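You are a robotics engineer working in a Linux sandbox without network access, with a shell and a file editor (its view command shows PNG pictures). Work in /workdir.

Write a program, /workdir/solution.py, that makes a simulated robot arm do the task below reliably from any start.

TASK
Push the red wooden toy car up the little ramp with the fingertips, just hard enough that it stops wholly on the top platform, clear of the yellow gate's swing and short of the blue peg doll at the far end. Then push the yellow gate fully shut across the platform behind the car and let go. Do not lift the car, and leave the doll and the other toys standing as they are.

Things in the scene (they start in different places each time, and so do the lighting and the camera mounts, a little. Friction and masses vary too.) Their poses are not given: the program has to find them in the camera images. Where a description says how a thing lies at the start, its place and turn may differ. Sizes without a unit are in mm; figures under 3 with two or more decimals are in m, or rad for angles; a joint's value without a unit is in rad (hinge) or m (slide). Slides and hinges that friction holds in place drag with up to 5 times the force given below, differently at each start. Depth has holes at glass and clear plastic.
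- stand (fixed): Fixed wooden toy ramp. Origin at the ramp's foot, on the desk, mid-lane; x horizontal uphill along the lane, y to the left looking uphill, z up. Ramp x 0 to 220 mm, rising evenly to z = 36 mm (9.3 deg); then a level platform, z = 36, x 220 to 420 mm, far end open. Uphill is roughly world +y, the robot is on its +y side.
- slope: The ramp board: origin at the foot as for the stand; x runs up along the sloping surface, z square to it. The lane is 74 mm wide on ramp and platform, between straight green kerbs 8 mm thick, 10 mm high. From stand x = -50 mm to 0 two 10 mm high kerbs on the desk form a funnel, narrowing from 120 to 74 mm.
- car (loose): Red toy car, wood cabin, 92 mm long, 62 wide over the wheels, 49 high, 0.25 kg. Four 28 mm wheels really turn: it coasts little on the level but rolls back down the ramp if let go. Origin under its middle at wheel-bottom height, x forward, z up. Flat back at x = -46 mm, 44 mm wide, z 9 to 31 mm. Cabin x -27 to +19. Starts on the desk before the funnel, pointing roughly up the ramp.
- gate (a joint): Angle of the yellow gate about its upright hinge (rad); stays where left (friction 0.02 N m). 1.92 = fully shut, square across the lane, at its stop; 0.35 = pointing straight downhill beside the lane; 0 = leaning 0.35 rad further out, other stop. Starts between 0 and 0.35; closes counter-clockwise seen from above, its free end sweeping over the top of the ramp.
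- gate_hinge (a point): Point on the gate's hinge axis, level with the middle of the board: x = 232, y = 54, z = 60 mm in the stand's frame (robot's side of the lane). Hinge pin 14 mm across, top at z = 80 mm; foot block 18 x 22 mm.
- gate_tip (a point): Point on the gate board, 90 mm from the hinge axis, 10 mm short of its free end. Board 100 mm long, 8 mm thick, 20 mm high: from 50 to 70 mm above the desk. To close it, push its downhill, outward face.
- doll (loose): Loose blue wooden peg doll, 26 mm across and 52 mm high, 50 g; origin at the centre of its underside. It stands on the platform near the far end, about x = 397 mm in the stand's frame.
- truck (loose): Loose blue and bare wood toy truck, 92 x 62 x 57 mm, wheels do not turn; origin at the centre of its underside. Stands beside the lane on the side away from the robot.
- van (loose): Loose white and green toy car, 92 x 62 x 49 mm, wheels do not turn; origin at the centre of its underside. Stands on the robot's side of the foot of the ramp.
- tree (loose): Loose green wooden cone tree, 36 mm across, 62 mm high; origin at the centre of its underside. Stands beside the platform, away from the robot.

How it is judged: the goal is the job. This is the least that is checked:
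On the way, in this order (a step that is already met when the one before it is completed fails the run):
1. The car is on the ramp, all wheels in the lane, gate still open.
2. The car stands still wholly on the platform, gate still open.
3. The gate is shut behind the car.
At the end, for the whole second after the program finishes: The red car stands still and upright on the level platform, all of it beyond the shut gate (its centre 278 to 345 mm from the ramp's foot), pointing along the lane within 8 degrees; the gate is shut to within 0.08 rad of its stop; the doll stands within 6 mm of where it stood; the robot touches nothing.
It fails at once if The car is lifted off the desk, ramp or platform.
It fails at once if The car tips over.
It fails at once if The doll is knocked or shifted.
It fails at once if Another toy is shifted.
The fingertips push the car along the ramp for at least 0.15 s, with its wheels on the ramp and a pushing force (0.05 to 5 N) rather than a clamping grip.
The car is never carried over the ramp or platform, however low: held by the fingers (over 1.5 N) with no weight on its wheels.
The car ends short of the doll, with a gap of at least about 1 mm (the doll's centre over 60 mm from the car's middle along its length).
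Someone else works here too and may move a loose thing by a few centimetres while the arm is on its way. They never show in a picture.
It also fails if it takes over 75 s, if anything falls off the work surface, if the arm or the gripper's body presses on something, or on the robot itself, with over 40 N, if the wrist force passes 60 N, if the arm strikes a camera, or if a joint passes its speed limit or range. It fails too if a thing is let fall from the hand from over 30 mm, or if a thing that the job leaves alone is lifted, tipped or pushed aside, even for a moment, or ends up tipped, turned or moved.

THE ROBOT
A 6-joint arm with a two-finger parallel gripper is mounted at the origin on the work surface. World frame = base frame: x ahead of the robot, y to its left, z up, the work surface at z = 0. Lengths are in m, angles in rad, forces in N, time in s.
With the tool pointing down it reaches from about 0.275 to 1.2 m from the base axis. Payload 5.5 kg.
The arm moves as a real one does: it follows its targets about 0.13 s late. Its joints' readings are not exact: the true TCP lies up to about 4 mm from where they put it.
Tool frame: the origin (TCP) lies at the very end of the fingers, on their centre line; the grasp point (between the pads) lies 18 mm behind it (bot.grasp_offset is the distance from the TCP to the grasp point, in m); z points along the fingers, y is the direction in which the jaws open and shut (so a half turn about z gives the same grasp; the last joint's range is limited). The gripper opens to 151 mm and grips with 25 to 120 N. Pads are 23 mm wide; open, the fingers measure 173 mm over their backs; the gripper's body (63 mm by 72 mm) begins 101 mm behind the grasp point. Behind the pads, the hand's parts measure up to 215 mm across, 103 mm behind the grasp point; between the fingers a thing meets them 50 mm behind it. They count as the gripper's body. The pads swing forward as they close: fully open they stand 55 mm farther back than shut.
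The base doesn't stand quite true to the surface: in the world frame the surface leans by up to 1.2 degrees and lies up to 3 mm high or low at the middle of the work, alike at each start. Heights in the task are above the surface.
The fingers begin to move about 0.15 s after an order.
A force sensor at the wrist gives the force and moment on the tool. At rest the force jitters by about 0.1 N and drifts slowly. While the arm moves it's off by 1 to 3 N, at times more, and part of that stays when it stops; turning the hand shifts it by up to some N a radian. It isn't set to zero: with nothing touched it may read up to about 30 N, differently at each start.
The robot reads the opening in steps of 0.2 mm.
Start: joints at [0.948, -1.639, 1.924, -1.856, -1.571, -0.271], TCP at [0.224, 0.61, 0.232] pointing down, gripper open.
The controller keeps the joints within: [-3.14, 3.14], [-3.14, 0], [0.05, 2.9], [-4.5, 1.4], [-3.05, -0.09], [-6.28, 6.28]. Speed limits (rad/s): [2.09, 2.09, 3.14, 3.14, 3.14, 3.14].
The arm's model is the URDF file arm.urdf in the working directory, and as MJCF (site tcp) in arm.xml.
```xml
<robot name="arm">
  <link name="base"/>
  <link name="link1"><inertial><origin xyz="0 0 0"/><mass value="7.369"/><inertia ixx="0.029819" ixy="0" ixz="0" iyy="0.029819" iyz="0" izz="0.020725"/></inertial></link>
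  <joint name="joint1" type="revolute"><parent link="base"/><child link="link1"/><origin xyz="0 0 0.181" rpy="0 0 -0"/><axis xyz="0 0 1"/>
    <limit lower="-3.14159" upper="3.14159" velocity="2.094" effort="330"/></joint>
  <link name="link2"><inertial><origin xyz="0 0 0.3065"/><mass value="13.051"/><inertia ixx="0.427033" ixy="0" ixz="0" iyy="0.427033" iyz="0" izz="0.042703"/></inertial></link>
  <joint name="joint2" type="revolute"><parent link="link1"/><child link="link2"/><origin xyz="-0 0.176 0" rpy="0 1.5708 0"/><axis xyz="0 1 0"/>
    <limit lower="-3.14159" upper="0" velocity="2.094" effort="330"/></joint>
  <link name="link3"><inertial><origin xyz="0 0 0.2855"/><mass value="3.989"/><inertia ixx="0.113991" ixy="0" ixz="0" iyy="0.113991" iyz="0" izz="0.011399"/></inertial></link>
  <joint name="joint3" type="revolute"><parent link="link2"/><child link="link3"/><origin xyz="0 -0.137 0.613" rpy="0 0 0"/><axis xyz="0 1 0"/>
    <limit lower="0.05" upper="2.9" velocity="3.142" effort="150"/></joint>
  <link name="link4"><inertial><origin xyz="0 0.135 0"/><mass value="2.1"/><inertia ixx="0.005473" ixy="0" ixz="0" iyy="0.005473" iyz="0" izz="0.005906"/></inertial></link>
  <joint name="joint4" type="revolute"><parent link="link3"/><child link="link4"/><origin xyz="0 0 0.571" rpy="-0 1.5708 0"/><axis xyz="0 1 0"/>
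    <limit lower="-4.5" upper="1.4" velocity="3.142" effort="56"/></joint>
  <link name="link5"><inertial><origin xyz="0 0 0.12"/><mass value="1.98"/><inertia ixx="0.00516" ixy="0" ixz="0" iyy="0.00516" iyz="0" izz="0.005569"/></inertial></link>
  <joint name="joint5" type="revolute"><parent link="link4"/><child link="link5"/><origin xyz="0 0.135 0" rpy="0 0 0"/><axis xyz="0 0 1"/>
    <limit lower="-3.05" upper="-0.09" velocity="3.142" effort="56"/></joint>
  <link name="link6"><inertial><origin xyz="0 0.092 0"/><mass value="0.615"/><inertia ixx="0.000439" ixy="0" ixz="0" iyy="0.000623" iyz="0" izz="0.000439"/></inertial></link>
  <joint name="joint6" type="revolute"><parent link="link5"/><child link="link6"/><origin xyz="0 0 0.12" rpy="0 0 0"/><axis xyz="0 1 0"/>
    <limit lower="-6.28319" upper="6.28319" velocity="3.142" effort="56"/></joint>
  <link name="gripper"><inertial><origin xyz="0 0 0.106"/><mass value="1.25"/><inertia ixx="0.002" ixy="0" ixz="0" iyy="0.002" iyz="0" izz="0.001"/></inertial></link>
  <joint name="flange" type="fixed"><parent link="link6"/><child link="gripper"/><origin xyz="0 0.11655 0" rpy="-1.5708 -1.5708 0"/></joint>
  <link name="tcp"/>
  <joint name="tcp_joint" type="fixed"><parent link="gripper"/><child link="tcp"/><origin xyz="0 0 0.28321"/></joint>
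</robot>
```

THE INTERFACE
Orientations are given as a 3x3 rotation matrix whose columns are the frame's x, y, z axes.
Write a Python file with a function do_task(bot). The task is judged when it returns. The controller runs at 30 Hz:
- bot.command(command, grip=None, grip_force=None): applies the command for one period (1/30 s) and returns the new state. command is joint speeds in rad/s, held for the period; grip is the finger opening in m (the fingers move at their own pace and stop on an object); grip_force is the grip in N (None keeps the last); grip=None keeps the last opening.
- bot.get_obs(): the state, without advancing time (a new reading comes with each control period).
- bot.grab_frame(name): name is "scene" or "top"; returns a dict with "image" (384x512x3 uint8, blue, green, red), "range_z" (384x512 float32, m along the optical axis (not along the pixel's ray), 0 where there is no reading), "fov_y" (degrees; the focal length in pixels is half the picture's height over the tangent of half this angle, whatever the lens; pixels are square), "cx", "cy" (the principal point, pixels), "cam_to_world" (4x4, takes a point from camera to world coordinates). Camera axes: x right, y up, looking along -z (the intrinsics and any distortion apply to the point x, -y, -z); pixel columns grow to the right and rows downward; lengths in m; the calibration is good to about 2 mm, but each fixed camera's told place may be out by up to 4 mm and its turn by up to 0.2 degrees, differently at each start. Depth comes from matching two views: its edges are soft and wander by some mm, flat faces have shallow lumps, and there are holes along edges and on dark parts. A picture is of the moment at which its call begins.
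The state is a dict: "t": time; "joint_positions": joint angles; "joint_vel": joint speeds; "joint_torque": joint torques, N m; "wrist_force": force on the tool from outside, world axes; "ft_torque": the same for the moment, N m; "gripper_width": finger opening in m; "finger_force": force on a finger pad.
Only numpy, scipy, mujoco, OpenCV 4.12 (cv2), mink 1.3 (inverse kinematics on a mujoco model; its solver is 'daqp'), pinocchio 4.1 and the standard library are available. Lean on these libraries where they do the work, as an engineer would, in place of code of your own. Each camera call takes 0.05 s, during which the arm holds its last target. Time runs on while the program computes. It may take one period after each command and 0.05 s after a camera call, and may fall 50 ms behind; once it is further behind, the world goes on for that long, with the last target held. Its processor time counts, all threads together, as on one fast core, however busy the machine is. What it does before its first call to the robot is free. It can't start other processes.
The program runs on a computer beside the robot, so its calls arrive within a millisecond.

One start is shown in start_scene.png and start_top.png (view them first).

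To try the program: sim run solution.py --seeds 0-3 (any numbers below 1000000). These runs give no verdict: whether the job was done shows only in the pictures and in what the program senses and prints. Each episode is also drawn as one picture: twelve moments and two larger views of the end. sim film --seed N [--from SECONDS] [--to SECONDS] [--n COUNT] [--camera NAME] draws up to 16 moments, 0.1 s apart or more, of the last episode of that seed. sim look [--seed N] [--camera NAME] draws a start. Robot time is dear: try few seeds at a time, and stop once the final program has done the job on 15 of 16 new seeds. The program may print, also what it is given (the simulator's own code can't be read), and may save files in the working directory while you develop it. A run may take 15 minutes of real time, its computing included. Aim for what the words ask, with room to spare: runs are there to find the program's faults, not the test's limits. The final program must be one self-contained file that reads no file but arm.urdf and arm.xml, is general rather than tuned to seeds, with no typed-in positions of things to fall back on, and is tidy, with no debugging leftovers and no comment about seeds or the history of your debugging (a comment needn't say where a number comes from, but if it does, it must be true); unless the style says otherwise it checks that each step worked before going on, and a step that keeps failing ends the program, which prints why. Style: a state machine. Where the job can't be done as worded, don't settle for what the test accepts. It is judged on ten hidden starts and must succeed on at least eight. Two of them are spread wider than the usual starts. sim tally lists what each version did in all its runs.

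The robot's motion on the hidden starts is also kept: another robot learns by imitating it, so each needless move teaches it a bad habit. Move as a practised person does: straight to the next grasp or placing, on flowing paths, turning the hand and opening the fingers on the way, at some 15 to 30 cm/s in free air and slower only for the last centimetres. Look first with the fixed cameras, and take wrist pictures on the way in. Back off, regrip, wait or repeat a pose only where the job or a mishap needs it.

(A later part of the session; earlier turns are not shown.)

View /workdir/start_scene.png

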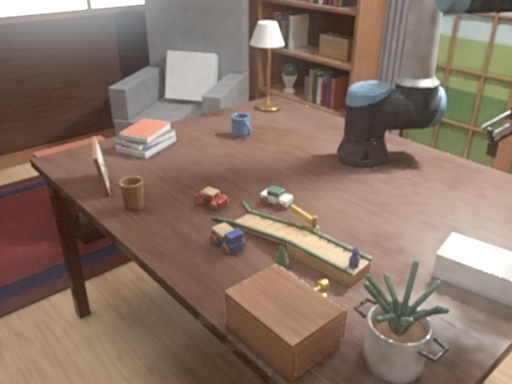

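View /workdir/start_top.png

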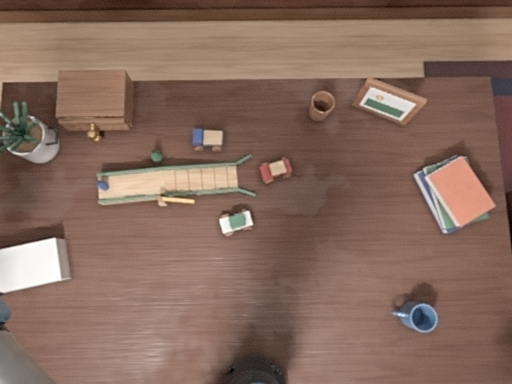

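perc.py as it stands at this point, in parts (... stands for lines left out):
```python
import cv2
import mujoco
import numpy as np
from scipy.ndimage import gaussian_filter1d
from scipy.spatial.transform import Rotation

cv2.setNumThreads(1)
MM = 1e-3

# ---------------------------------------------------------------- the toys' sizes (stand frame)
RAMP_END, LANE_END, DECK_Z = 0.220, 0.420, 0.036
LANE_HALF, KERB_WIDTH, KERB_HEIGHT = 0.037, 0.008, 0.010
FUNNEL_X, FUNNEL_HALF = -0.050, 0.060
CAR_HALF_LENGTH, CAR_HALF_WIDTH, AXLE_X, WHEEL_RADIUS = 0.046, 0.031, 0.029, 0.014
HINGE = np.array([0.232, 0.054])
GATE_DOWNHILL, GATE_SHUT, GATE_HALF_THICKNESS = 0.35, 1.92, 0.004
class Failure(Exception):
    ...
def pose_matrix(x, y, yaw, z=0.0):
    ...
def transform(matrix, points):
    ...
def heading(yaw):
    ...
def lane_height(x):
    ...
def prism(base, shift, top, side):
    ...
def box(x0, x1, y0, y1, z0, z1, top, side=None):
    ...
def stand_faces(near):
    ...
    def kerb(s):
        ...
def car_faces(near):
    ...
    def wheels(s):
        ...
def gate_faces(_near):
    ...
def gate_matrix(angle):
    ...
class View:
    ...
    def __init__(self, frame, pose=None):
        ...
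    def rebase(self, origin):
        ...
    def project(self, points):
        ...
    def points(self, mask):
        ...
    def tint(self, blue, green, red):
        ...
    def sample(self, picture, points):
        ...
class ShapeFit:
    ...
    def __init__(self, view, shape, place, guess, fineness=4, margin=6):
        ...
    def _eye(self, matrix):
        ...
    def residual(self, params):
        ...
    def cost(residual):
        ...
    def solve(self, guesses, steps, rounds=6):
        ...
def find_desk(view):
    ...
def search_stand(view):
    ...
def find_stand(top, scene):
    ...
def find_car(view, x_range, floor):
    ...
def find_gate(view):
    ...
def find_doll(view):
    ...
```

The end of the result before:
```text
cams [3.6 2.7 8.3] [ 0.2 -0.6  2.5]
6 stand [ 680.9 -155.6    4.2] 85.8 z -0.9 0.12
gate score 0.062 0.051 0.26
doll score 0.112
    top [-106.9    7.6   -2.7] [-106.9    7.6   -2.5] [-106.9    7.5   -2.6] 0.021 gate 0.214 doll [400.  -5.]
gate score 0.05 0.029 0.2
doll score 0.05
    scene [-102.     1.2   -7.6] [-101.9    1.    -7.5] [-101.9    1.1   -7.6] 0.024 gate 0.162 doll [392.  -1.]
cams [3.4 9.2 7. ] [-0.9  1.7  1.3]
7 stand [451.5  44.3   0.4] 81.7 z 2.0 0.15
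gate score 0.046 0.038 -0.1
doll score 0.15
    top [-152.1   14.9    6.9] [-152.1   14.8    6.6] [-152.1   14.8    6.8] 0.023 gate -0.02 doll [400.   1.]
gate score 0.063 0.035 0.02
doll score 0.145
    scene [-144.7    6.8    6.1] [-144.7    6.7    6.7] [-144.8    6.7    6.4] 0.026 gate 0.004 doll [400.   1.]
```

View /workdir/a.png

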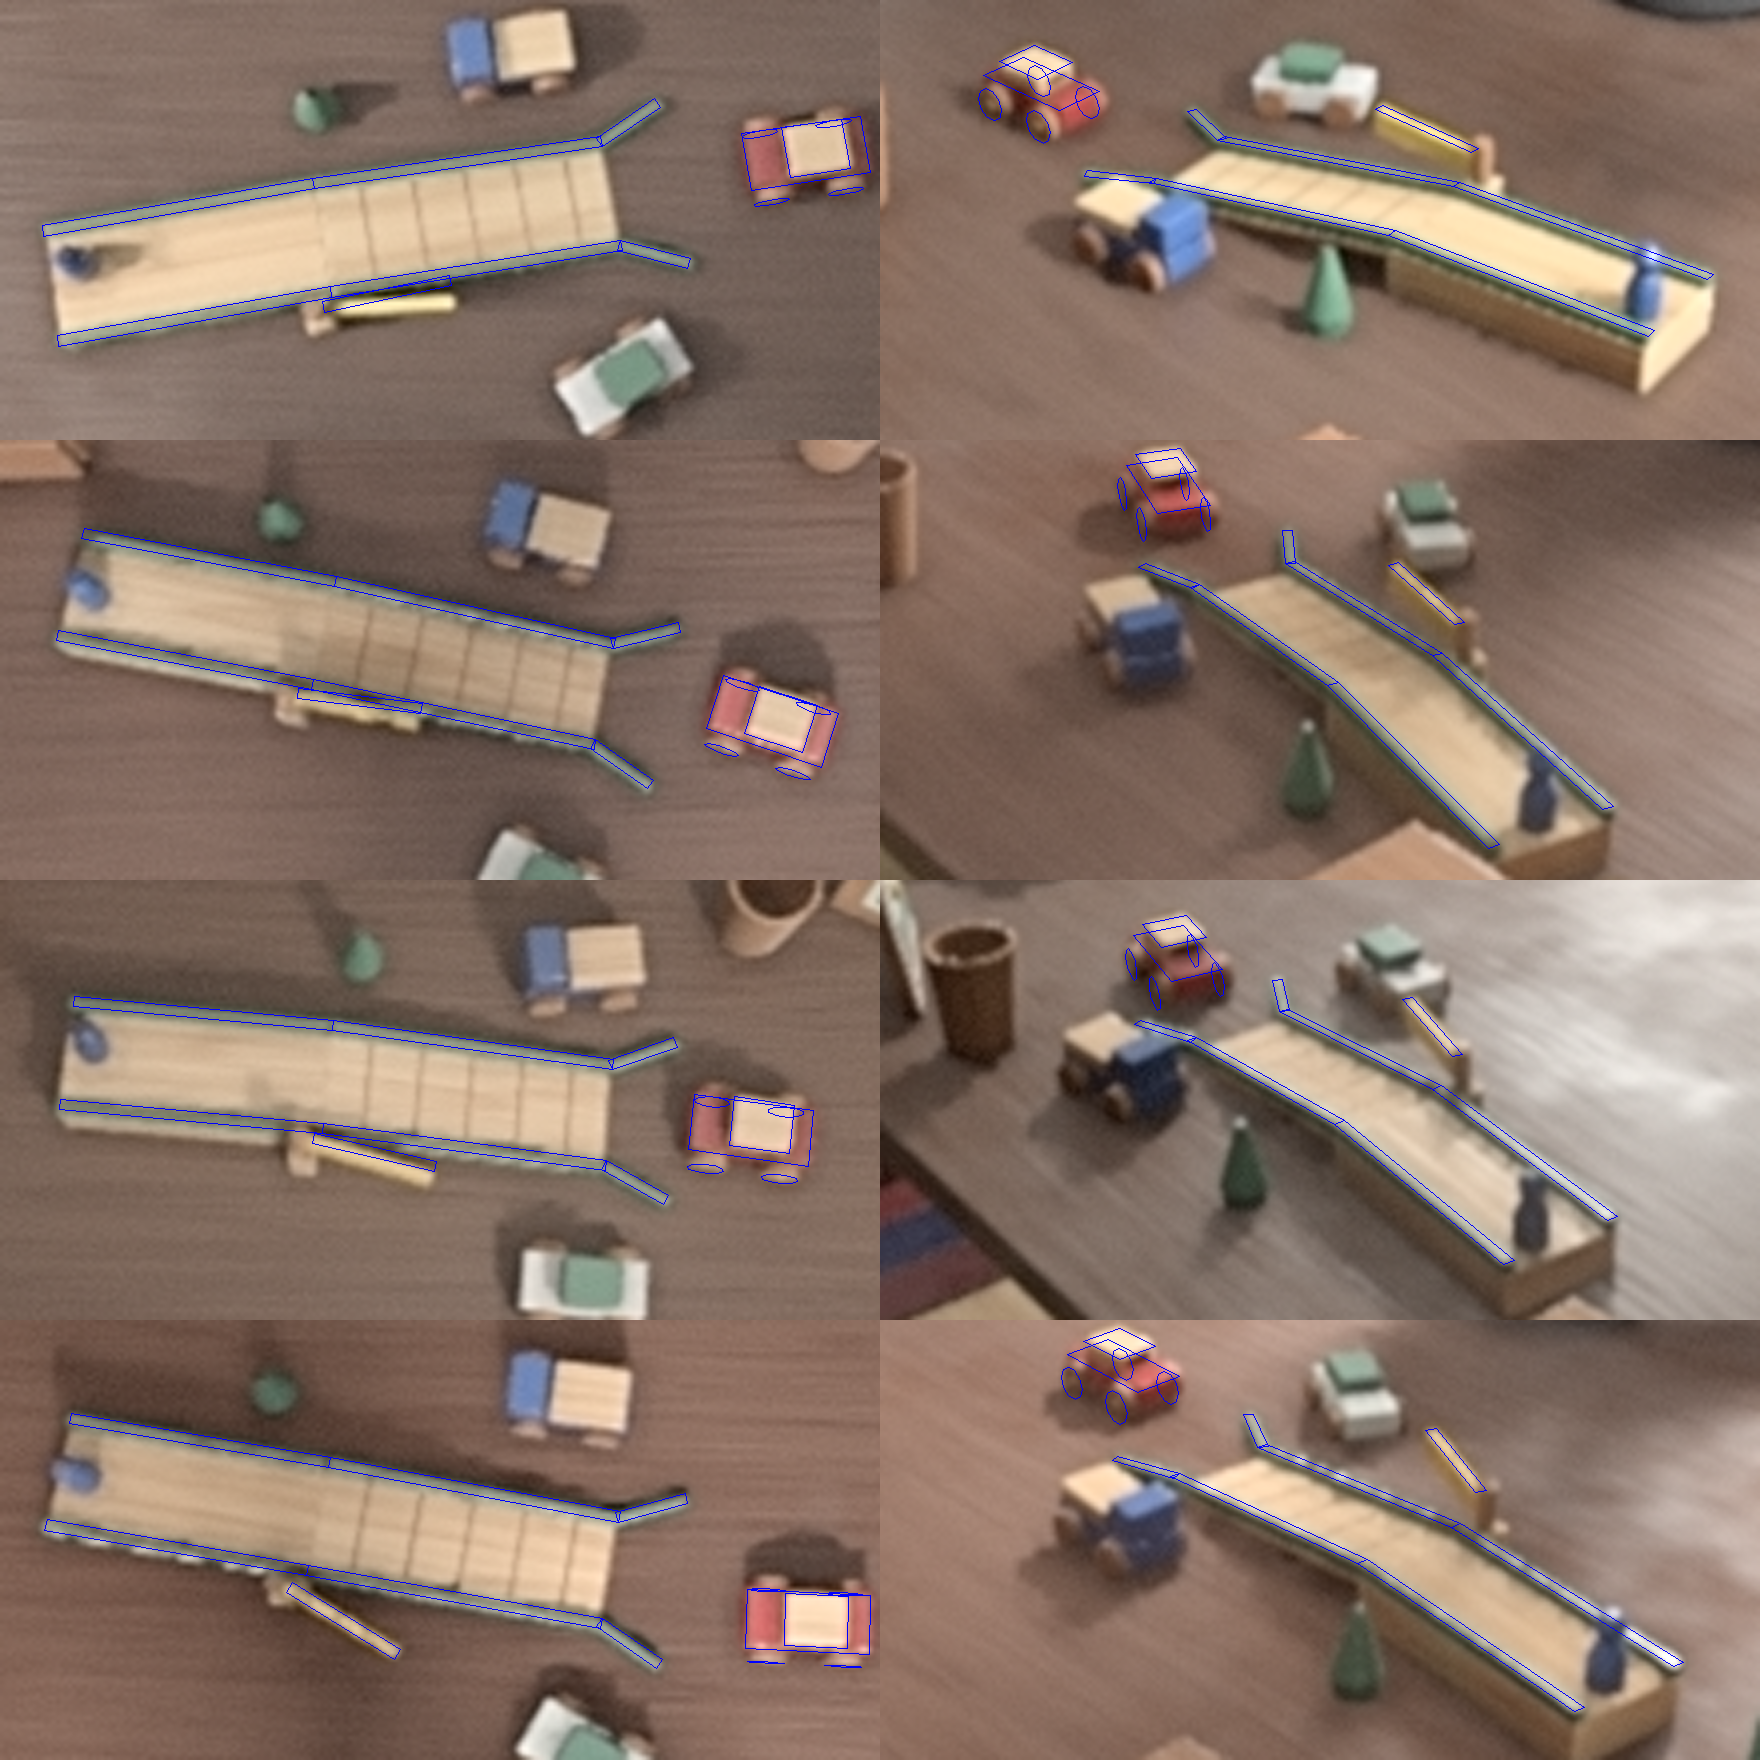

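```bash
cd /workdir; cat > motion.py <<'E'


# ---------------------------------------------------------------- motion
PERIOD = 1 / 30
FREE_SPEED, ACCELERATION = 0.28, 0.6
TURN_RADIUS = 0.15  # a turn of the hand counts as this much travel per radian
TIP_HALF = np.array([0.0115, 0.011])  # half the size of the shut fingertips: along and across the hand's heading


def curve(*controls, speed):
    """Path rows (x, y, z, yaw, speed limit) on a Bezier curve through hand poses (x, y, z, yaw)."""
    u = np.linspace(0, 1, 60)
    poses = BPoly(np.array(controls, float)[:, None], [0, 1])(u)
    return np.c_[poses, np.full(len(u), speed)]


class Arm:
    """Moves the downward-pointing hand along paths given in the stand's frame."""

    def __init__(self, bot):
        self.bot = bot
        model = mujoco.MjModel.from_xml_path("arm.xml")
        self.target, self.sensed = mink.Configuration(model), mink.Configuration(model)
        self.task = mink.FrameTask("tcp", "site", position_cost=1.0, orientation_cost=0.5)
        self.limits = [mink.ConfigurationLimit(model),
                       mink.VelocityLimit(model, {model.joint(i).name: 1.6 for i in range(model.njnt)})]
        self.obs = bot.get_obs()
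        self.target.update(self.obs["joint_positions"])
        self.stand, self.tool = np.eye(4), np.diag([1.0, -1, -1, 1])
        self.velocity = np.zeros(4)
        self.speed, self.grip = 0.0, None

    def work_in(self, stand):
        """Adopt the stand's frame, and of the hand's two equivalent headings the one nearer to uphill."""
        self.stand = stand
        if abs(self.pose[3]) > np.pi / 2:
            self.tool = self.tool @ pose_matrix(0, 0, np.pi)

    def _hand(self, configuration):
        tcp = configuration.get_transform_frame_to_world("tcp", "site").as_matrix()
        m = np.linalg.inv(self.stand) @ tcp @ self.tool
        return np.r_[m[:3, 3], np.arctan2(m[1, 0], m[0, 0])]

    @property
    def pose(self):
        """The commanded (x, y, z, yaw) of the fingertips."""
        return self._hand(self.target)

    @property
    def sensed_pose(self):
        self.sensed.update(self.obs["joint_positions"])
        return self._hand(self.sensed)

    @property
    def force(self):
        return self.obs["wrist_force"] @ self.stand[:3, :3]

    def step(self, pose):
        x, y, z, yaw = pose
        self.velocity = (pose - self.pose) / PERIOD
        self.task.set_target(mink.SE3.from_matrix(self.stand @ pose_matrix(x, y, yaw, z) @ self.tool))
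        speeds = mink.solve_ik(self.target, [self.task], PERIOD, "daqp", damping=1e-8, limits=self.limits)
        self.target.integrate_inplace(speeds, PERIOD)
        self.obs = self.bot.command(speeds, grip=self.grip, grip_force=25)

    def hold(self, seconds):
        self.speed, pose = 0.0, self.pose
        for _ in range(round(seconds / PERIOD)):
            self.step(pose)

    def follow(self, *pieces, end_speed=0.0, until=None):
        """Run along the joined pieces of path. Returns True if `until` cut the move short."""
        path = np.vstack(pieces)
        metric = (1, 1, 1, TURN_RADIUS)
        path = path[np.r_[True, np.linalg.norm(np.diff(path[:, :4] * metric, axis=0), axis=1) > 1e-5]]
        moves = np.diff(path[:, :4] * metric, axis=0)
        gaps = np.linalg.norm(moves, axis=1)
        marks = np.r_[0, np.cumsum(gaps)]
        bend = np.linalg.norm(np.diff(moves / gaps[:, None], axis=0), axis=1) / gaps[1:]
        limit = path[:, 4].copy()
        limit[1:-1] = np.minimum(limit[1:-1], np.maximum(np.sqrt(ACCELERATION / (bend + 1e-6)), 0.04))
        limit[-1] = end_speed
        for i in reversed(range(len(gaps))):
            limit[i] = min(limit[i], np.sqrt(limit[i + 1] ** 2 + 2 * ACCELERATION * gaps[i]))
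        done = 0.0
        while done < marks[-1] - end_speed * PERIOD / 2:
            allowed = np.sqrt(np.interp(done + self.speed * PERIOD / 2, marks, limit ** 2))
            self.speed = max(min(self.speed + ACCELERATION * PERIOD, allowed), 0.005)
            done += self.speed * PERIOD
            self.step(np.array([np.interp(done, marks, column) for column in path[:, :4].T]))
            if until is not None and until():
                self.speed = 0.0
                return True
        return False
E
cat > exp.py <<'E'

def roll(car):
    x,y,a=car; out=[]
    rear=np.array([x,y])-AXLE_X*heading(a)
    room=lambda x: np.interp(x,[FUNNEL_X-1e-3,FUNNEL_X,0],[1,FUNNEL_HALF,LANE_HALF])-CAR_HALF_WIDTH
    while rear[0]<.31-AXLE_X:
        front=rear+(2*AXLE_X+.002)*heading(a)
        r=room(front[0]+.012); front[1]=np.clip(front[1],-r,r)
        r=room(rear[0]+.012); rear[1]=np.clip(rear[1],-r,r)
        a=np.arctan2(*(front-rear)[::-1]); rear=front-2*AXLE_X*heading(a)
        t=rear-(CAR_HALF_LENGTH-AXLE_X+TIP_HALF[0])*heading(a)
        out.append([*t,lane_height(t[0]+.0115)+.016,a])
    return np.array(out)
def do_task(bot):
    import pickle
    np.set_printoptions(suppress=True,precision=1,linewidth=150)
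    arm=Arm(bot); L=[];FR=[]
    st=arm.step
    def step(p): st(p); L.append(np.r_[arm.obs['t'],arm.pose,arm.sensed_pose,arm.force,arm.obs['gripper_width']])
    arm.step=step
    top,scene=View(bot.grab_frame('top')),View(bot.grab_frame('scene'))
    S=find_stand(top,scene); arm.work_in(S)
    def snap(n):
        FR.append((n,arm.obs['t'],arm.sensed_pose,bot.grab_frame('top'),bot.grab_frame('scene')))
    car=find_car(top,(-.35,.02),0); c0=find_car(scene,(-.35,.02),0);g=find_gate(scene); print(car*[1e3,1e3,57.3],g,arm.pose*1e3)
    arm.grip=0.0
    def behind(d,z): return np.r_[car[:2]-(CAR_HALF_LENGTH+TIP_HALF[0]+d)*heading(car[2]),z,car[2]]
    arm.follow(curve(arm.pose,behind(.05,.2),behind(.05,.07),speed=FREE_SPEED))
    snap('hover'); c1=find_car(View(FR[-1][4],scene.pose),(-.35,.02),0);print('moved',(c1-c0)*[1e3,1e3,57.3])
    if np.linalg.norm((c1-c0)[:2])>.005: car=car+c1-c0
    arm.follow(curve(arm.pose,behind(.05,.016),behind(.012,.016),speed=.12))
    snap('behind');c2=find_car(View(FR[-1][4],scene.pose),(-.35,.02),0);print('moved',(c2-c1)*[1e3,1e3,57.3])
    P=roll(car); k=np.interp(P[:,0],[-.03,.03],[1,0]);P[:,1]*=k;P[:,3]*=k
    P[:,1:]=gaussian_filter1d(P[:,1:],4,axis=0,mode='nearest')
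    P=np.c_[P,np.interp(P[:,0],[-.02,.02,.19,.245],[.06,.12,.12,.03])]
    f0=arm.force
    P=np.vstack([np.r_[arm.pose,.04],P]);last=[0]
    def u():
        if -.13<arm.pose[0]<0 and arm.obs['t']>last[0]+.3:
            last[0]=arm.obs['t'];FR.append(('push',arm.obs['t'],arm.sensed_pose,None,bot.grab_frame('scene')))
        return np.linalg.norm(arm.force-f0)>15
    if not arm.follow(P,until=u):
        arm.hold(.3);snap('parked')
        def at(a,z=.052,r=.072):
            d=heading(np.pi+a-GATE_DOWNHILL);n=np.array([d[1],-d[0]])
            return np.r_[HINGE+r*d+n*(.004+abs(n)@TIP_HALF),z,0]
        p=arm.pose;s=at(g-.25)
        arm.follow(curve(p,p+[-.04,0,0,0],p+[-.07,0,.08,0],s+[0,0.01,.08,0],s,speed=.2))
        snap('gate0')
        arm.follow([np.r_[at(a),.12] for a in np.linspace(g-.25,GATE_SHUT-.15,60)],end_speed=.015)
        f0=arm.force
        print(arm.follow(curve(arm.pose,at(GATE_SHUT)+[.012,0,0,0],speed=.015),until=lambda:f0[0]-arm.force[0]>6), arm.sensed_pose*1e3)
        arm.hold(.3);snap('shut')
        p=arm.pose
        arm.follow(curve(p,p+[-.03,0,0,0],p+[-.03,0,.08,0],speed=.2));arm.hold(.2);snap('end')
        v=View(FR[-1][4],scene.pose);print('end',find_car(v,(.2,.45),DECK_Z)*[1e3,1e3,57.3],find_gate(v))
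    else: print('jam');snap('jam')
    n='data/e_%d.pkl'%(S[0,3]*1e3);print(n)
    pickle.dump((np.array(L),FR,top.pose,scene.pose),open(n,'wb'))
E
sed -i 's/^import mujoco/import mink\nimport mujoco/; s/^from scipy.ndimage/from scipy.interpolate import BPoly\nfrom scipy.ndimage/' perc.py
cat perc.py motion.py exp.py > e1.py; sim run e1.py --seeds 4-5; ls pics
```

```text
seed 4: ran (18.98 s, 0.17 s of it while the program computed)
  peaks (forces smoothed over 0.04 s; joint_speed as a share of its limit): {'wrist_N': 19.6, 'joint_speed': 0.35}
  printed:
    cams [-2.7  1.2  4.3] [-1.4  0.2  1.9]
    gate score 0.074 0.051 0.32
    [-130.1    0.2   -7.8] 0.33066459881341803 [ 553.8  493.2  239.2 -135.9]
    moved [-0.2  0.1  0.2]
    moved [ 0.1 -0.5  1.2]
    True [217.  -16.3  51.9  -0.1]
    gate score 0.078 0.055 1.97
    end [313.8   3.    0.3] 1.9336557685928992
    data/e_590.pkl
seed 5: ran (20.32 s, 0.17 s of it while the program computed)
  peaks (forces smoothed over 0.04 s; joint_speed as a share of its limit): {'wrist_N': 17.28, 'joint_speed': 0.33}
  printed:
    cams [5.7 1.7 8.3] [ 0.9 -1.1  2.4]
    gate score 0.104 0.061 0.2
    [-167.9   -0.3  -11.1] 0.17071931411286648 [ 642.2  511.3  241.7 -234.6]
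    moved [-1.3  0.   0.7]
    moved [ 0.4 -0.4  0.6]
    True [216.6 -16.2  51.9  -0.1]
    gate score 0.117 0.079 2.03
    end [312.8   4.7   0.5] 1.9464926160937455
    data/e_660.pkl
seed 4 drawn, picture: /workdir/pics/film_10_4.png
seed 5 drawn, picture: /workdir/pics/film_10_5.png
2 run
film_10_4.png
film_10_5.png
```

View /workdir/pics/film_10_5.png

```bash
cd /workdir; python3 -c "import matplotlib" ; cat > t2.py <<'E'
from perc import *
import pickle,sys
np.set_printoptions(suppress=True,precision=1,linewidth=150)
o=[]
for n in sys.argv[1:]:
    L,FR,tp,sp=pickle.load(open(n,'rb'))
    f0=L[0,9:12]
    t0=FR[1][1]
    for i,r in enumerate(L):
        if r[0]>t0 and (i%4==0 or (r[1]>.21 and r[2]<-.01)) and n==sys.argv[-1]: print('%.2f'%r[0],r[1:5]*[1e3,1e3,1e3,57.3],r[5:9]*[1e3,1e3,1e3,57.3],r[9:12]-f0,r[12])
    print('shut by',L[np.argmax(L[:,12]<.002),0])
    for nm,t,p,a,b in FR:
        for f,P in((a,tp),(b,sp)):
            if f is None or n!=sys.argv[-1]: continue
            v=View(f,P);c=(v.project(p[:3]+[.03,0,.02])).astype(int)
            im=cv2.resize(v.image[c[1]-40:c[1]+35,c[0]-45:c[0]+45],None,fx=4,fy=4,interpolation=cv2.INTER_CUBIC);cv2.putText(im,nm,(5,20),0,.7,(255,255,255));o.append(im)
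        if nm=='push': print(p*[1e3,1e3,1e3,57.3],find_car(View(b,sp),(-.3,.15),0)*[1e3,1e3,57.3])
while len(o)%5:o.append(o[0]*0)
cv2.imwrite('a.png',np.vstack([np.hstack(o[i:i+5]) for i in range(0,len(o),5)]))
E
python3 t2.py data/e_590.pkl data/e_660.pkl
```

View /workdir/a.png

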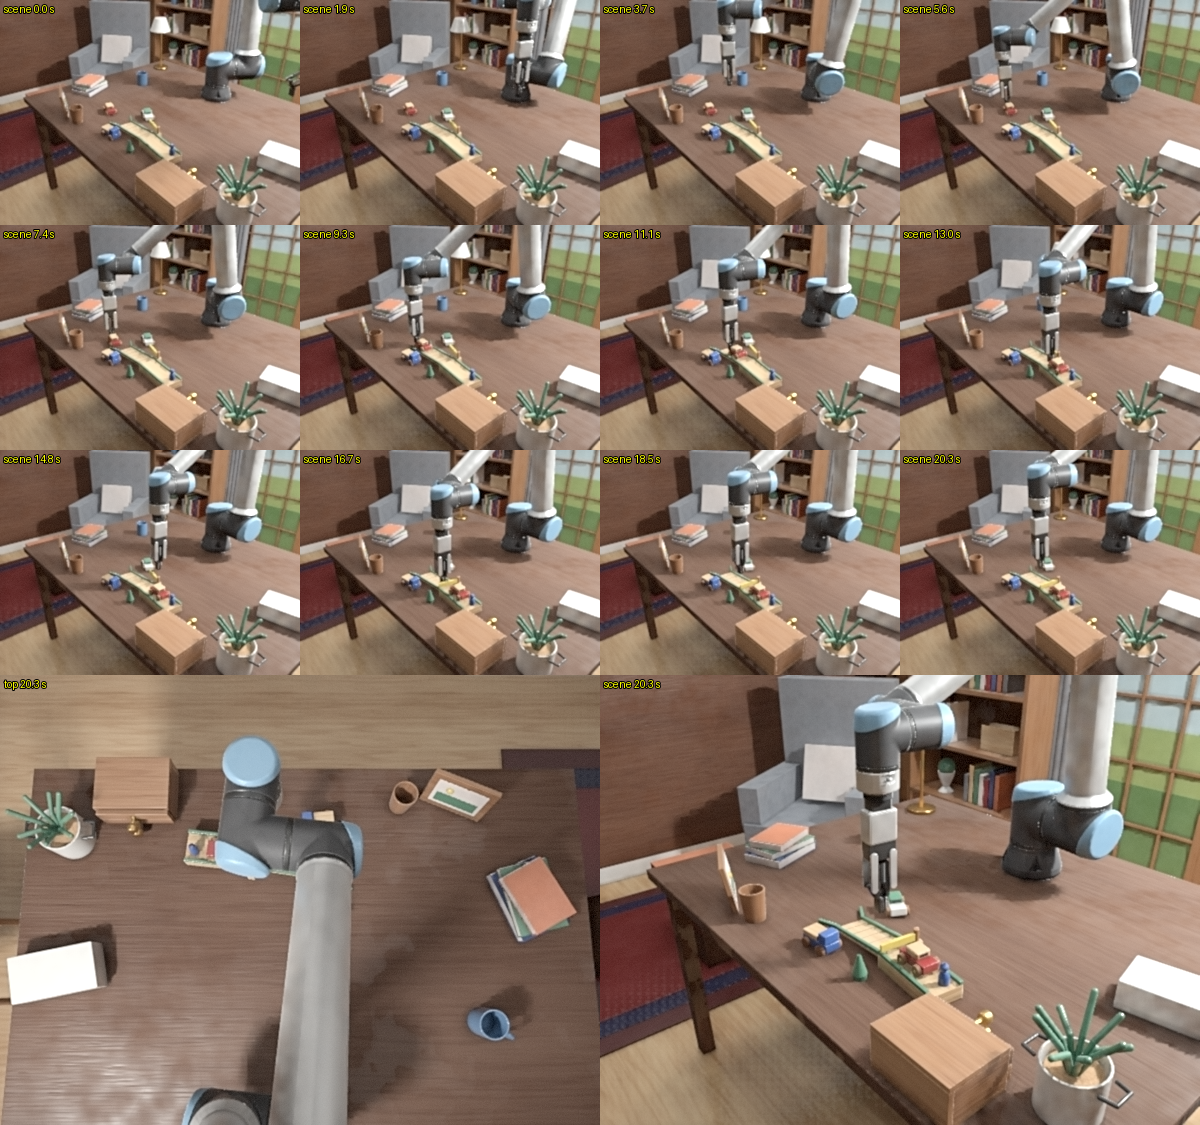

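```text
shut by 1.3667
[-136.3    1.1   16.    -7.8] [-74.  -12.6  -7.4]
[-120.6   -1.3   16.    -7.2] [-59.3 -13.9  -7.7]
[-107.9   -4.3   16.    -3.8] [-44.5 -10.6  -0.2]
[-95.1  -6.4  16.   -0.4] [-31.7  -9.5   2.6]
[-79.5  -6.7  16.    0.6] [-18.5  -7.4   2.9]
[-63.5  -6.5  16.    0.6] [-6.3 -5.6  3. ]
[-47.5  -6.4  16.    0.6] [ 6.5 -9.9 14.4]
[-31.5  -5.9  16.    0.6] [18.7 -4.  11.1]
[-15.2  -4.7  16.4   0.4] [30.6 -0.5 10.9]
5.70 [-233.7   12.5   16.   -11.1] [-236.2   13.2   16.   -11.1] [-0.5 -0.1 -0.2] 0.0
5.83 [-227.4   11.    16.   -11.1] [-232.8   12.3   16.   -11.2] [-0.6  0.1  0.8] -0.0
5.97 [-219.8    9.5   16.   -11.1] [-226.7   10.8   16.   -11.2] [-0.8  0.8  0.4] 0.0
6.10 [-211.9    8.3   16.   -11.1] [-219.2    9.4   16.   -11.1] [-0.   0.2 -0.2] -0.0
6.23 [-204.     6.8   16.   -11.1] [-211.3    8.1   16.   -11.1] [-0.2  0.7 -0.1] -0.0
6.37 [-196.2    5.3   16.   -11.1] [-203.5    6.6   16.   -11.1] [ 0.1 -0.3 -0.6] -0.0
6.50 [-188.3    3.7   16.   -11.1] [-195.6    5.1   16.   -11.1] [-0.6 -0.8 -0.5] 0.0
6.63 [-180.5    2.2   16.   -11.1] [-187.8    3.6   16.   -11.1] [ 0.3 -0.3 -0. ] 0.0
6.77 [-172.6    0.6   16.   -11.1] [-179.9    2.1   16.   -11.1] [-0.9  1.2 -0.4] 0.0
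6.90 [-164.8   -0.9   16.   -11.1] [-172.1    0.5   16.   -11.1] [ 0.1  0.  -1.1] 0.0
7.03 [-156.9   -2.5   16.   -11.1] [-164.2   -1.    16.   -11.1] [-0.1 -0.6 -0.4] 0.0
7.17 [-149.1   -4.    16.   -11.1] [-156.4   -2.6   16.   -11.1] [0.  1.2 0.4] 0.0
7.30 [-141.4   -5.7   16.   -10.6] [-148.5   -4.2   16.   -11. ] [-0.4  0.4  0.4] 0.0
7.43 [-134.6   -7.6   16.    -9.2] [-141.    -5.9   16.   -10.4] [-0.4 -0.   0.5] 0.0
7.57 [-129.5   -9.5   16.    -7. ] [-134.5   -7.8   16.    -8.9] [-0.7  0.3 -0. ] 0.0
7.75 [-124.7  -11.1   16.    -4.6] [-128.7   -9.8   16.    -6.5] [-0.3  0.3 -0.5] 0.0
7.88 [-119.9  -12.5   16.    -2.2] [-124.4  -11.2   16.    -4.4] [-0.9 -0.8  0.1] 0.0
8.07 [-114.8  -13.7   16.     0.1] [-119.1  -12.7   16.    -1.8] [-0.7 -0.5  0. ] 0.0
8.20 [-109.4  -14.7   16.     2.3] [-114.4  -13.8   16.     0.3] [-0.4  0.4 -0.3] 0.0
8.38 [-103.3  -15.2   16.     4.3] [-108.4  -14.8   16.     2.6] [-0.7  0.2 -1. ] 0.0
8.52 [-96.2 -15.3  16.    5.7] [-102.6  -15.2   16.     4.4] [-0.1  0.9 -0.6] 0.0
8.70 [-88.5 -14.8  16.    6.4] [-95.  -15.2  16.    5.8] [-1.1 -1.1 -0.5] 0.0
8.83 [-80.6 -14.   16.    6.6] [-87.8 -14.7  16.    6.4] [ 0.  -0.2  0.3] 0.0
9.02 [-72.6 -13.1  16.    6.6] [-79.3 -13.8  16.    6.6] [-0.6  0.7 -0. ] 0.0
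9.15 [-64.7 -12.1  16.    6.6] [-72.  -13.   16.    6.6] [-0.5  0.2  0.6] 0.0
9.33 [-56.7 -11.2  16.    6.6] [-63.4 -12.   16.    6.6] [-0.1 -0.3  0.1] 0.0
9.47 [-48.8 -10.3  16.    6.6] [-56.1 -11.2  16.    6.6] [-0.2  0.3 -1.1] 0.0
9.65 [-40.8  -9.4  16.    6.5] [-47.5 -10.1  16.    6.6] [-1.1 -0.5  0.2] 0.0
9.78 [-32.9  -8.3  16.    6.4] [-40.2  -9.3  16.    6.5] [-1.7 -0.8 -0.2] -0.0
9.97 [-25.1  -6.9  16.    5.9] [-31.6  -8.   16.    6.3] [-0.6  0.3 -0.4] -0.0
10.10 [-17.4  -5.4  16.2   5.2] [-24.6  -6.8  16.1   5.8] [-0.4  0.1  1.3] -0.0
10.28 [-8.6 -3.8 16.8  4.2] [-16.   -5.2  16.4   5. ] [-2.1  0.3 -0.3] -0.0
10.42 [ 2.1 -2.2 18.2  3. ] [-7.6 -3.7 17.1  4.1] [-0.5  0.1  0.7] 0.0
10.55 [14.9 -0.8 20.3  1.5] [ 3.2 -2.1 18.5  2.9] [-0.8  0.7  0.5] 0.0
10.68 [30.1 -0.1 22.8  0.3] [16.3 -0.8 20.6  1.4] [-0.4  1.6 -0.2] 0.0
10.82 [45.9  0.  25.4  0. ] [31.3 -0.2 23.1  0.4] [-0.   0.1 -0.1] 0.0
10.95 [61.7  0.  28.   0. ] [47.  -0.1 25.6  0.1] [-0.2  0.6  0.9] 0.0
11.08 [77.5  0.  30.6  0. ] [62.8 -0.1 28.2  0. ] [ 0.2 -0.4  1.2] 0.0
11.22 [93.3  0.  33.1  0. ] [78.6 -0.1 30.8 -0. ] [-1.3  0.  -0.3] 0.0
11.35 [109.1   0.   35.7   0. ] [94.4 -0.1 33.4 -0. ] [-0.9  0.1  0.7] 0.0
11.48 [124.9   0.   38.3   0. ] [110.2  -0.1  36.   -0. ] [-0.3  1.1  1. ] 0.0
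11.62 [140.7   0.   40.9   0. ] [126.   -0.1  38.5  -0. ] [ 0.  -0.1  1.3] 0.0
11.75 [156.4   0.   43.5   0. ] [141.8  -0.   41.1  -0. ] [-1.   0.7 -1. ] 0.0
11.88 [172.2   0.   46.1   0. ] [157.6  -0.   43.7  -0. ] [-1.6  0.1  0.9] 0.0
12.02 [188.    0.   48.6   0. ] [173.4  -0.   46.3  -0. ] [-1.   0.3  0.9] 0.0
12.15 [202.6   0.   50.9   0. ] [189.   -0.   48.8  -0. ] [ 0.  -0.1  1.3] 0.0
12.28 [214.5   0.   51.8   0. ] [203.2  -0.   50.8   0. ] [ 0.6 -0.5 -0.6] 0.0
12.42 [224.   0.  52.   0.] [214.9  -0.   51.7   0. ] [ 0.  -0.6  0.7] 0.0
12.55 [231.7   0.   52.    0. ] [224.4   0.   52.    0. ] [-0.4  0.3 -0.8] 0.0
12.68 [237.9   0.   52.    0. ] [232.   0.  52.   0.] [-0.6  0.5 -0.3] 0.0
12.82 [242.9   0.   52.    0. ] [238.1   0.   52.    0. ] [ 0.3  0.1 -0.1] 0.0
12.95 [247.   0.  52.   0.] [243.1   0.   52.    0. ] [-0.5  0.2 -0.4] 0.0
13.08 [251.   0.  52.   0.] [247.3   0.   52.    0. ] [-0.   0.1  0.1] 0.0
13.22 [253.2   0.   52.    0. ] [251.1   0.   52.    0. ] [ 0.   0.5 -0.6] 0.0
13.35 [253.3   0.   52.    0. ] [252.9   0.   52.    0. ] [ 0.2  0.2 -0.1] 0.0
13.48 [253.3   0.   52.    0. ] [253.2   0.   52.    0. ] [-0.2  0.2 -0.1] 0.0
13.72 [251.3   0.   52.1   0. ] [253.1  -0.   52.   -0. ] [ 0.  -0.1 -0.3] 0.0
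13.85 [239.8   0.3  55.3   0. ] [249.5   0.1  52.4   0. ] [1.  0.3 0.1] 0.0
13.98 [221.8   3.8  68.4   0. ] [237.6   1.   56.9   0. ] [ 0.7 -1.  -1.6] 0.0
14.12 [205.6  14.5  86.4   0. ] [220.5   5.4  70.4   0. ] [0.8 1.1 1. ] 0.0
14.25 [193.1  32.6 101.2   0. ] [204.9  16.4  87.6  -0. ] [ 0.1 -2.3 -0.6] 0.0
14.38 [184.3  55.1 107.6   0. ] [192.7  34.6 101.3  -0. ] [-1.2 -1.2  0.4] 0.0
14.52 [178.9  76.4 103.8   0. ] [184.2  56.3 106.7  -0. ] [0.3 0.6 1.2] -0.0
14.65 [175.9  92.5  91.    0. ] [178.9  76.8 102.2  -0. ] [0.3 0.1 1.6] -0.0
14.78 [174.6 100.8  71.1  -0. ] [176.   92.1  88.8   0. ] [-0.9 -0.1 -0. ] -0.0
14.92 [174.4 101.5  56.4  -0. ] [174.8  99.8  70.1   0. ] [-0.  -0.3 -1.2] -0.0
15.05 [174.4 101.1  52.2  -0. ] [174.4 101.4  56.9  -0. ] [ 1.1  0.3 -0.8] -0.0
15.28 [171.4  97.   52.    0. ] [174.1 100.8  52.1   0. ] [ 0.2  1.  -0.3] -0.0
15.42 [164.4  84.1  52.    0. ] [170.4  95.1  52.    0. ] [ 0.1  0.8 -0.4] -0.0
15.55 [159.9  68.7  52.    0. ] [164.3  82.6  52.    0. ] [ 1.3  1.9 -0.6] -0.0
15.68 [157.9  52.9  52.   -0. ] [160.1  67.6  51.9   0. ] [ 0.1  1.4 -0.9] -0.0
15.82 [159.5  37.   52.    0. ] [158.5  51.9  51.9  -0. ] [-0.3  1.2 -0.5] -0.0
15.95 [164.6  21.9  52.    0. ] [160.3  36.2  51.9  -0. ] [ 0.2  2.6 -0.6] -0.0
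16.08 [173.    8.3  52.    0. ] [165.5  21.2  51.9  -0. ] [-0.5  0.9  0.6] -0.0
16.22 [184.2  -3.1  52.    0. ] [174.    7.8  51.9  -0. ] [-1.4  1.3 -0.1] -0.0
16.35 [197.2 -11.5  52.    0. ] [185.3  -3.3  52.   -0. ] [-0.8  1.5  1.4] -0.0
16.48 [204.1 -14.5  52.    0. ] [197.2 -11.   51.9  -0. ] [0.  0.  0.2] -0.0
16.62 [205.8 -14.8  52.    0. ] [203.3 -14.   51.9   0. ] [-0.5  0.9 -0.3] -0.0
16.75 [207.8 -15.1  52.    0. ] [205.8 -14.6  51.9   0. ] [-0.9  1.4  0.3] -0.0
16.88 [209.8 -15.4  52.    0. ] [207.9 -15.   51.9  -0. ] [-1.   0.9 -0.1] -0.0
16.92 [210.3 -15.5  52.    0. ] [208.4 -15.   51.9  -0. ] [-1.4  1.   0. ] -0.0
16.95 [210.8 -15.5  52.    0. ] [208.9 -15.1  51.9  -0. ] [-1.2  1.1  0.2] -0.0
16.98 [211.3 -15.6  52.    0. ] [209.4 -15.2  51.9  -0. ] [-1.   0.3  0.3] -0.0
17.02 [211.8 -15.7  52.    0. ] [209.9 -15.3  51.9  -0. ] [-0.7  1.   0.6] -0.0
17.05 [212.3 -15.7  52.    0. ] [210.4 -15.3  51.9  -0. ] [-1.1  0.9  0.3] -0.0
17.08 [212.8 -15.8  52.    0. ] [210.8 -15.4  51.9  -0. ] [-1.1  0.9  0.2] -0.0
17.12 [213.3 -15.9  52.    0. ] [211.3 -15.5  51.9  -0. ] [-1.3  1.  -0.1] -0.0
17.15 [213.8 -15.9  52.    0. ] [211.8 -15.5  51.9  -0. ] [-1.4  0.6  0.3] -0.0
17.18 [214.3 -16.   52.    0. ] [212.3 -15.6  51.9  -0. ] [-1.1  0.7 -0. ] -0.0
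17.22 [214.8 -16.1  52.    0. ] [212.8 -15.7  51.9  -0. ] [-1.1  0.6 -0.1] -0.0
17.25 [215.2 -16.1  52.    0. ] [213.3 -15.7  51.9  -0. ] [-1.   0.7  0.6] -0.0
17.28 [215.7 -16.2  52.    0. ] [213.8 -15.8  51.9  -0. ] [-1.1  1.   0.5] -0.0
17.32 [216.2 -16.3  52.    0. ] [214.3 -15.9  51.9  -0. ] [-1.4  1.3  0.7] -0.0
17.35 [216.7 -16.4  52.    0. ] [214.8 -15.9  51.9  -0. ] [-1.2  1.2  0.4] -0.0
17.38 [217.2 -16.4  52.    0. ] [215.3 -16.   51.9  -0. ] [-0.9  1.1  0.5] -0.0
17.42 [217.7 -16.5  52.    0. ] [215.8 -16.1  51.9  -0. ] [-1.4  1.1  0.4] 0.0
17.45 [218.2 -16.6  52.    0. ] [216.3 -16.2  51.9  -0. ] [-1.2  1.4  0.2] 0.0
17.48 [218.7 -16.6  52.    0. ] [216.6 -16.2  51.9  -0. ] [-7.2  2.   0.9] 0.0
17.52 [218.7 -16.6  52.    0. ] [216.8 -16.3  51.9  -0. ] [-10.2   2.6   1.8] 0.0
17.55 [218.7 -16.6  52.    0. ] [217.  -16.3  51.9  -0. ] [-12.8   3.5   2.6] 0.0
17.58 [218.7 -16.6  52.    0. ] [217.1 -16.3  51.8  -0. ] [-14.5   3.8   2.8] 0.0
17.62 [218.7 -16.6  52.    0. ] [217.1 -16.3  51.8  -0. ] [-15.3   4.3   3. ] 0.0
17.65 [218.7 -16.6  52.    0. ] [217.1 -16.3  51.8  -0. ] [-15.8   4.6   3.1] 0.0
17.68 [218.7 -16.6  52.    0. ] [217.2 -16.3  51.8  -0. ] [-16.1   4.5   3.2] 0.0
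17.72 [218.7 -16.6  52.    0. ] [217.2 -16.3  51.8  -0. ] [-16.2   4.5   3.3] 0.0
17.75 [218.7 -16.6  52.    0. ] [217.2 -16.3  51.8  -0. ] [-16.2   4.5   3.2] 0.0
17.78 [218.7 -16.6  52.    0. ] [217.2 -16.3  51.8  -0. ] [-16.2   4.6   3.3] 0.0
17.92 [218.  -16.6  52.    0. ] [217.2 -16.3  51.8  -0. ] [-16.4   4.5   3.4] 0.0
17.95 [216.7 -16.6  52.1   0. ] [217.  -16.4  51.8  -0. ] [-15.5   4.4   3.2] 0.0
17.98 [214.7 -16.6  52.4   0. ] [216.9 -16.4  51.8  -0. ] [-12.1   4.1   2.5] 0.0
18.02 [212.2 -16.6  53.1   0. ] [216.5 -16.3  51.9  -0. ] [-6.4  3.2  1.9] 0.0
18.05 [209.1 -16.6  54.5   0. ] [215.9 -16.3  52.   -0. ] [ 2.  -0.2 -0.2] 0.0
18.18 [198.  -16.6  67.7   0. ] [207.8 -16.3  56.1   0. ] [ 0.4 -0.1 -0.2] 0.0
18.32 [191.2 -16.6  92.5   0. ] [197.8 -16.3  70.6  -0. ] [-0.  2. -1.] -0.0
18.45 [189.1 -16.6 115.9   0. ] [191.5 -16.6  94.5  -0. ] [-1.6 -0.9  0.5] -0.0
18.58 [188.7 -16.6 128.9   0. ] [189.3 -17.  116.1  -0. ] [-0.4 -1.5 -0. ] 0.0
18.72 [188.7 -16.6 132.    0. ] [188.8 -17.  128.4  -0. ] [-0.  -0.3  1. ] -0.0
18.85 [188.7 -16.6 132.    0. ] [188.7 -16.8 131.7  -0. ] [0.1 0.1 0.2] 0.0
shut by 1.3667
[-134.5   -7.8   16.    -8.9] [-70.5 -19.3  -6. ]
[-124.4  -11.2   16.    -4.4] [-60.  -16.5  -0.3]
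[-114.4  -13.8   16.     0.3] [-50.3 -13.9   3.3]
[-102.6  -15.2   16.     4.4] [-38.3 -13.    8.4]
[-87.8 -14.7  16.    6.4] [-23.4  -9.7   5.4]
[-72.  -13.   16.    6.6] [-9.2 -6.5  5.6]
[-56.1 -11.2  16.    6.6] [ 5.4 -2.5  5.5]
[-40.2  -9.3  16.    6.5] [18.7  1.4  6.5]
[-24.6  -6.8  16.1   5.8] [31.1  5.6  6.4]
Traceback (most recent call last):
  File "<string>", line 1, in <module>
    import matplotlib
ModuleNotFoundError: No module named 'matplotlib'
```

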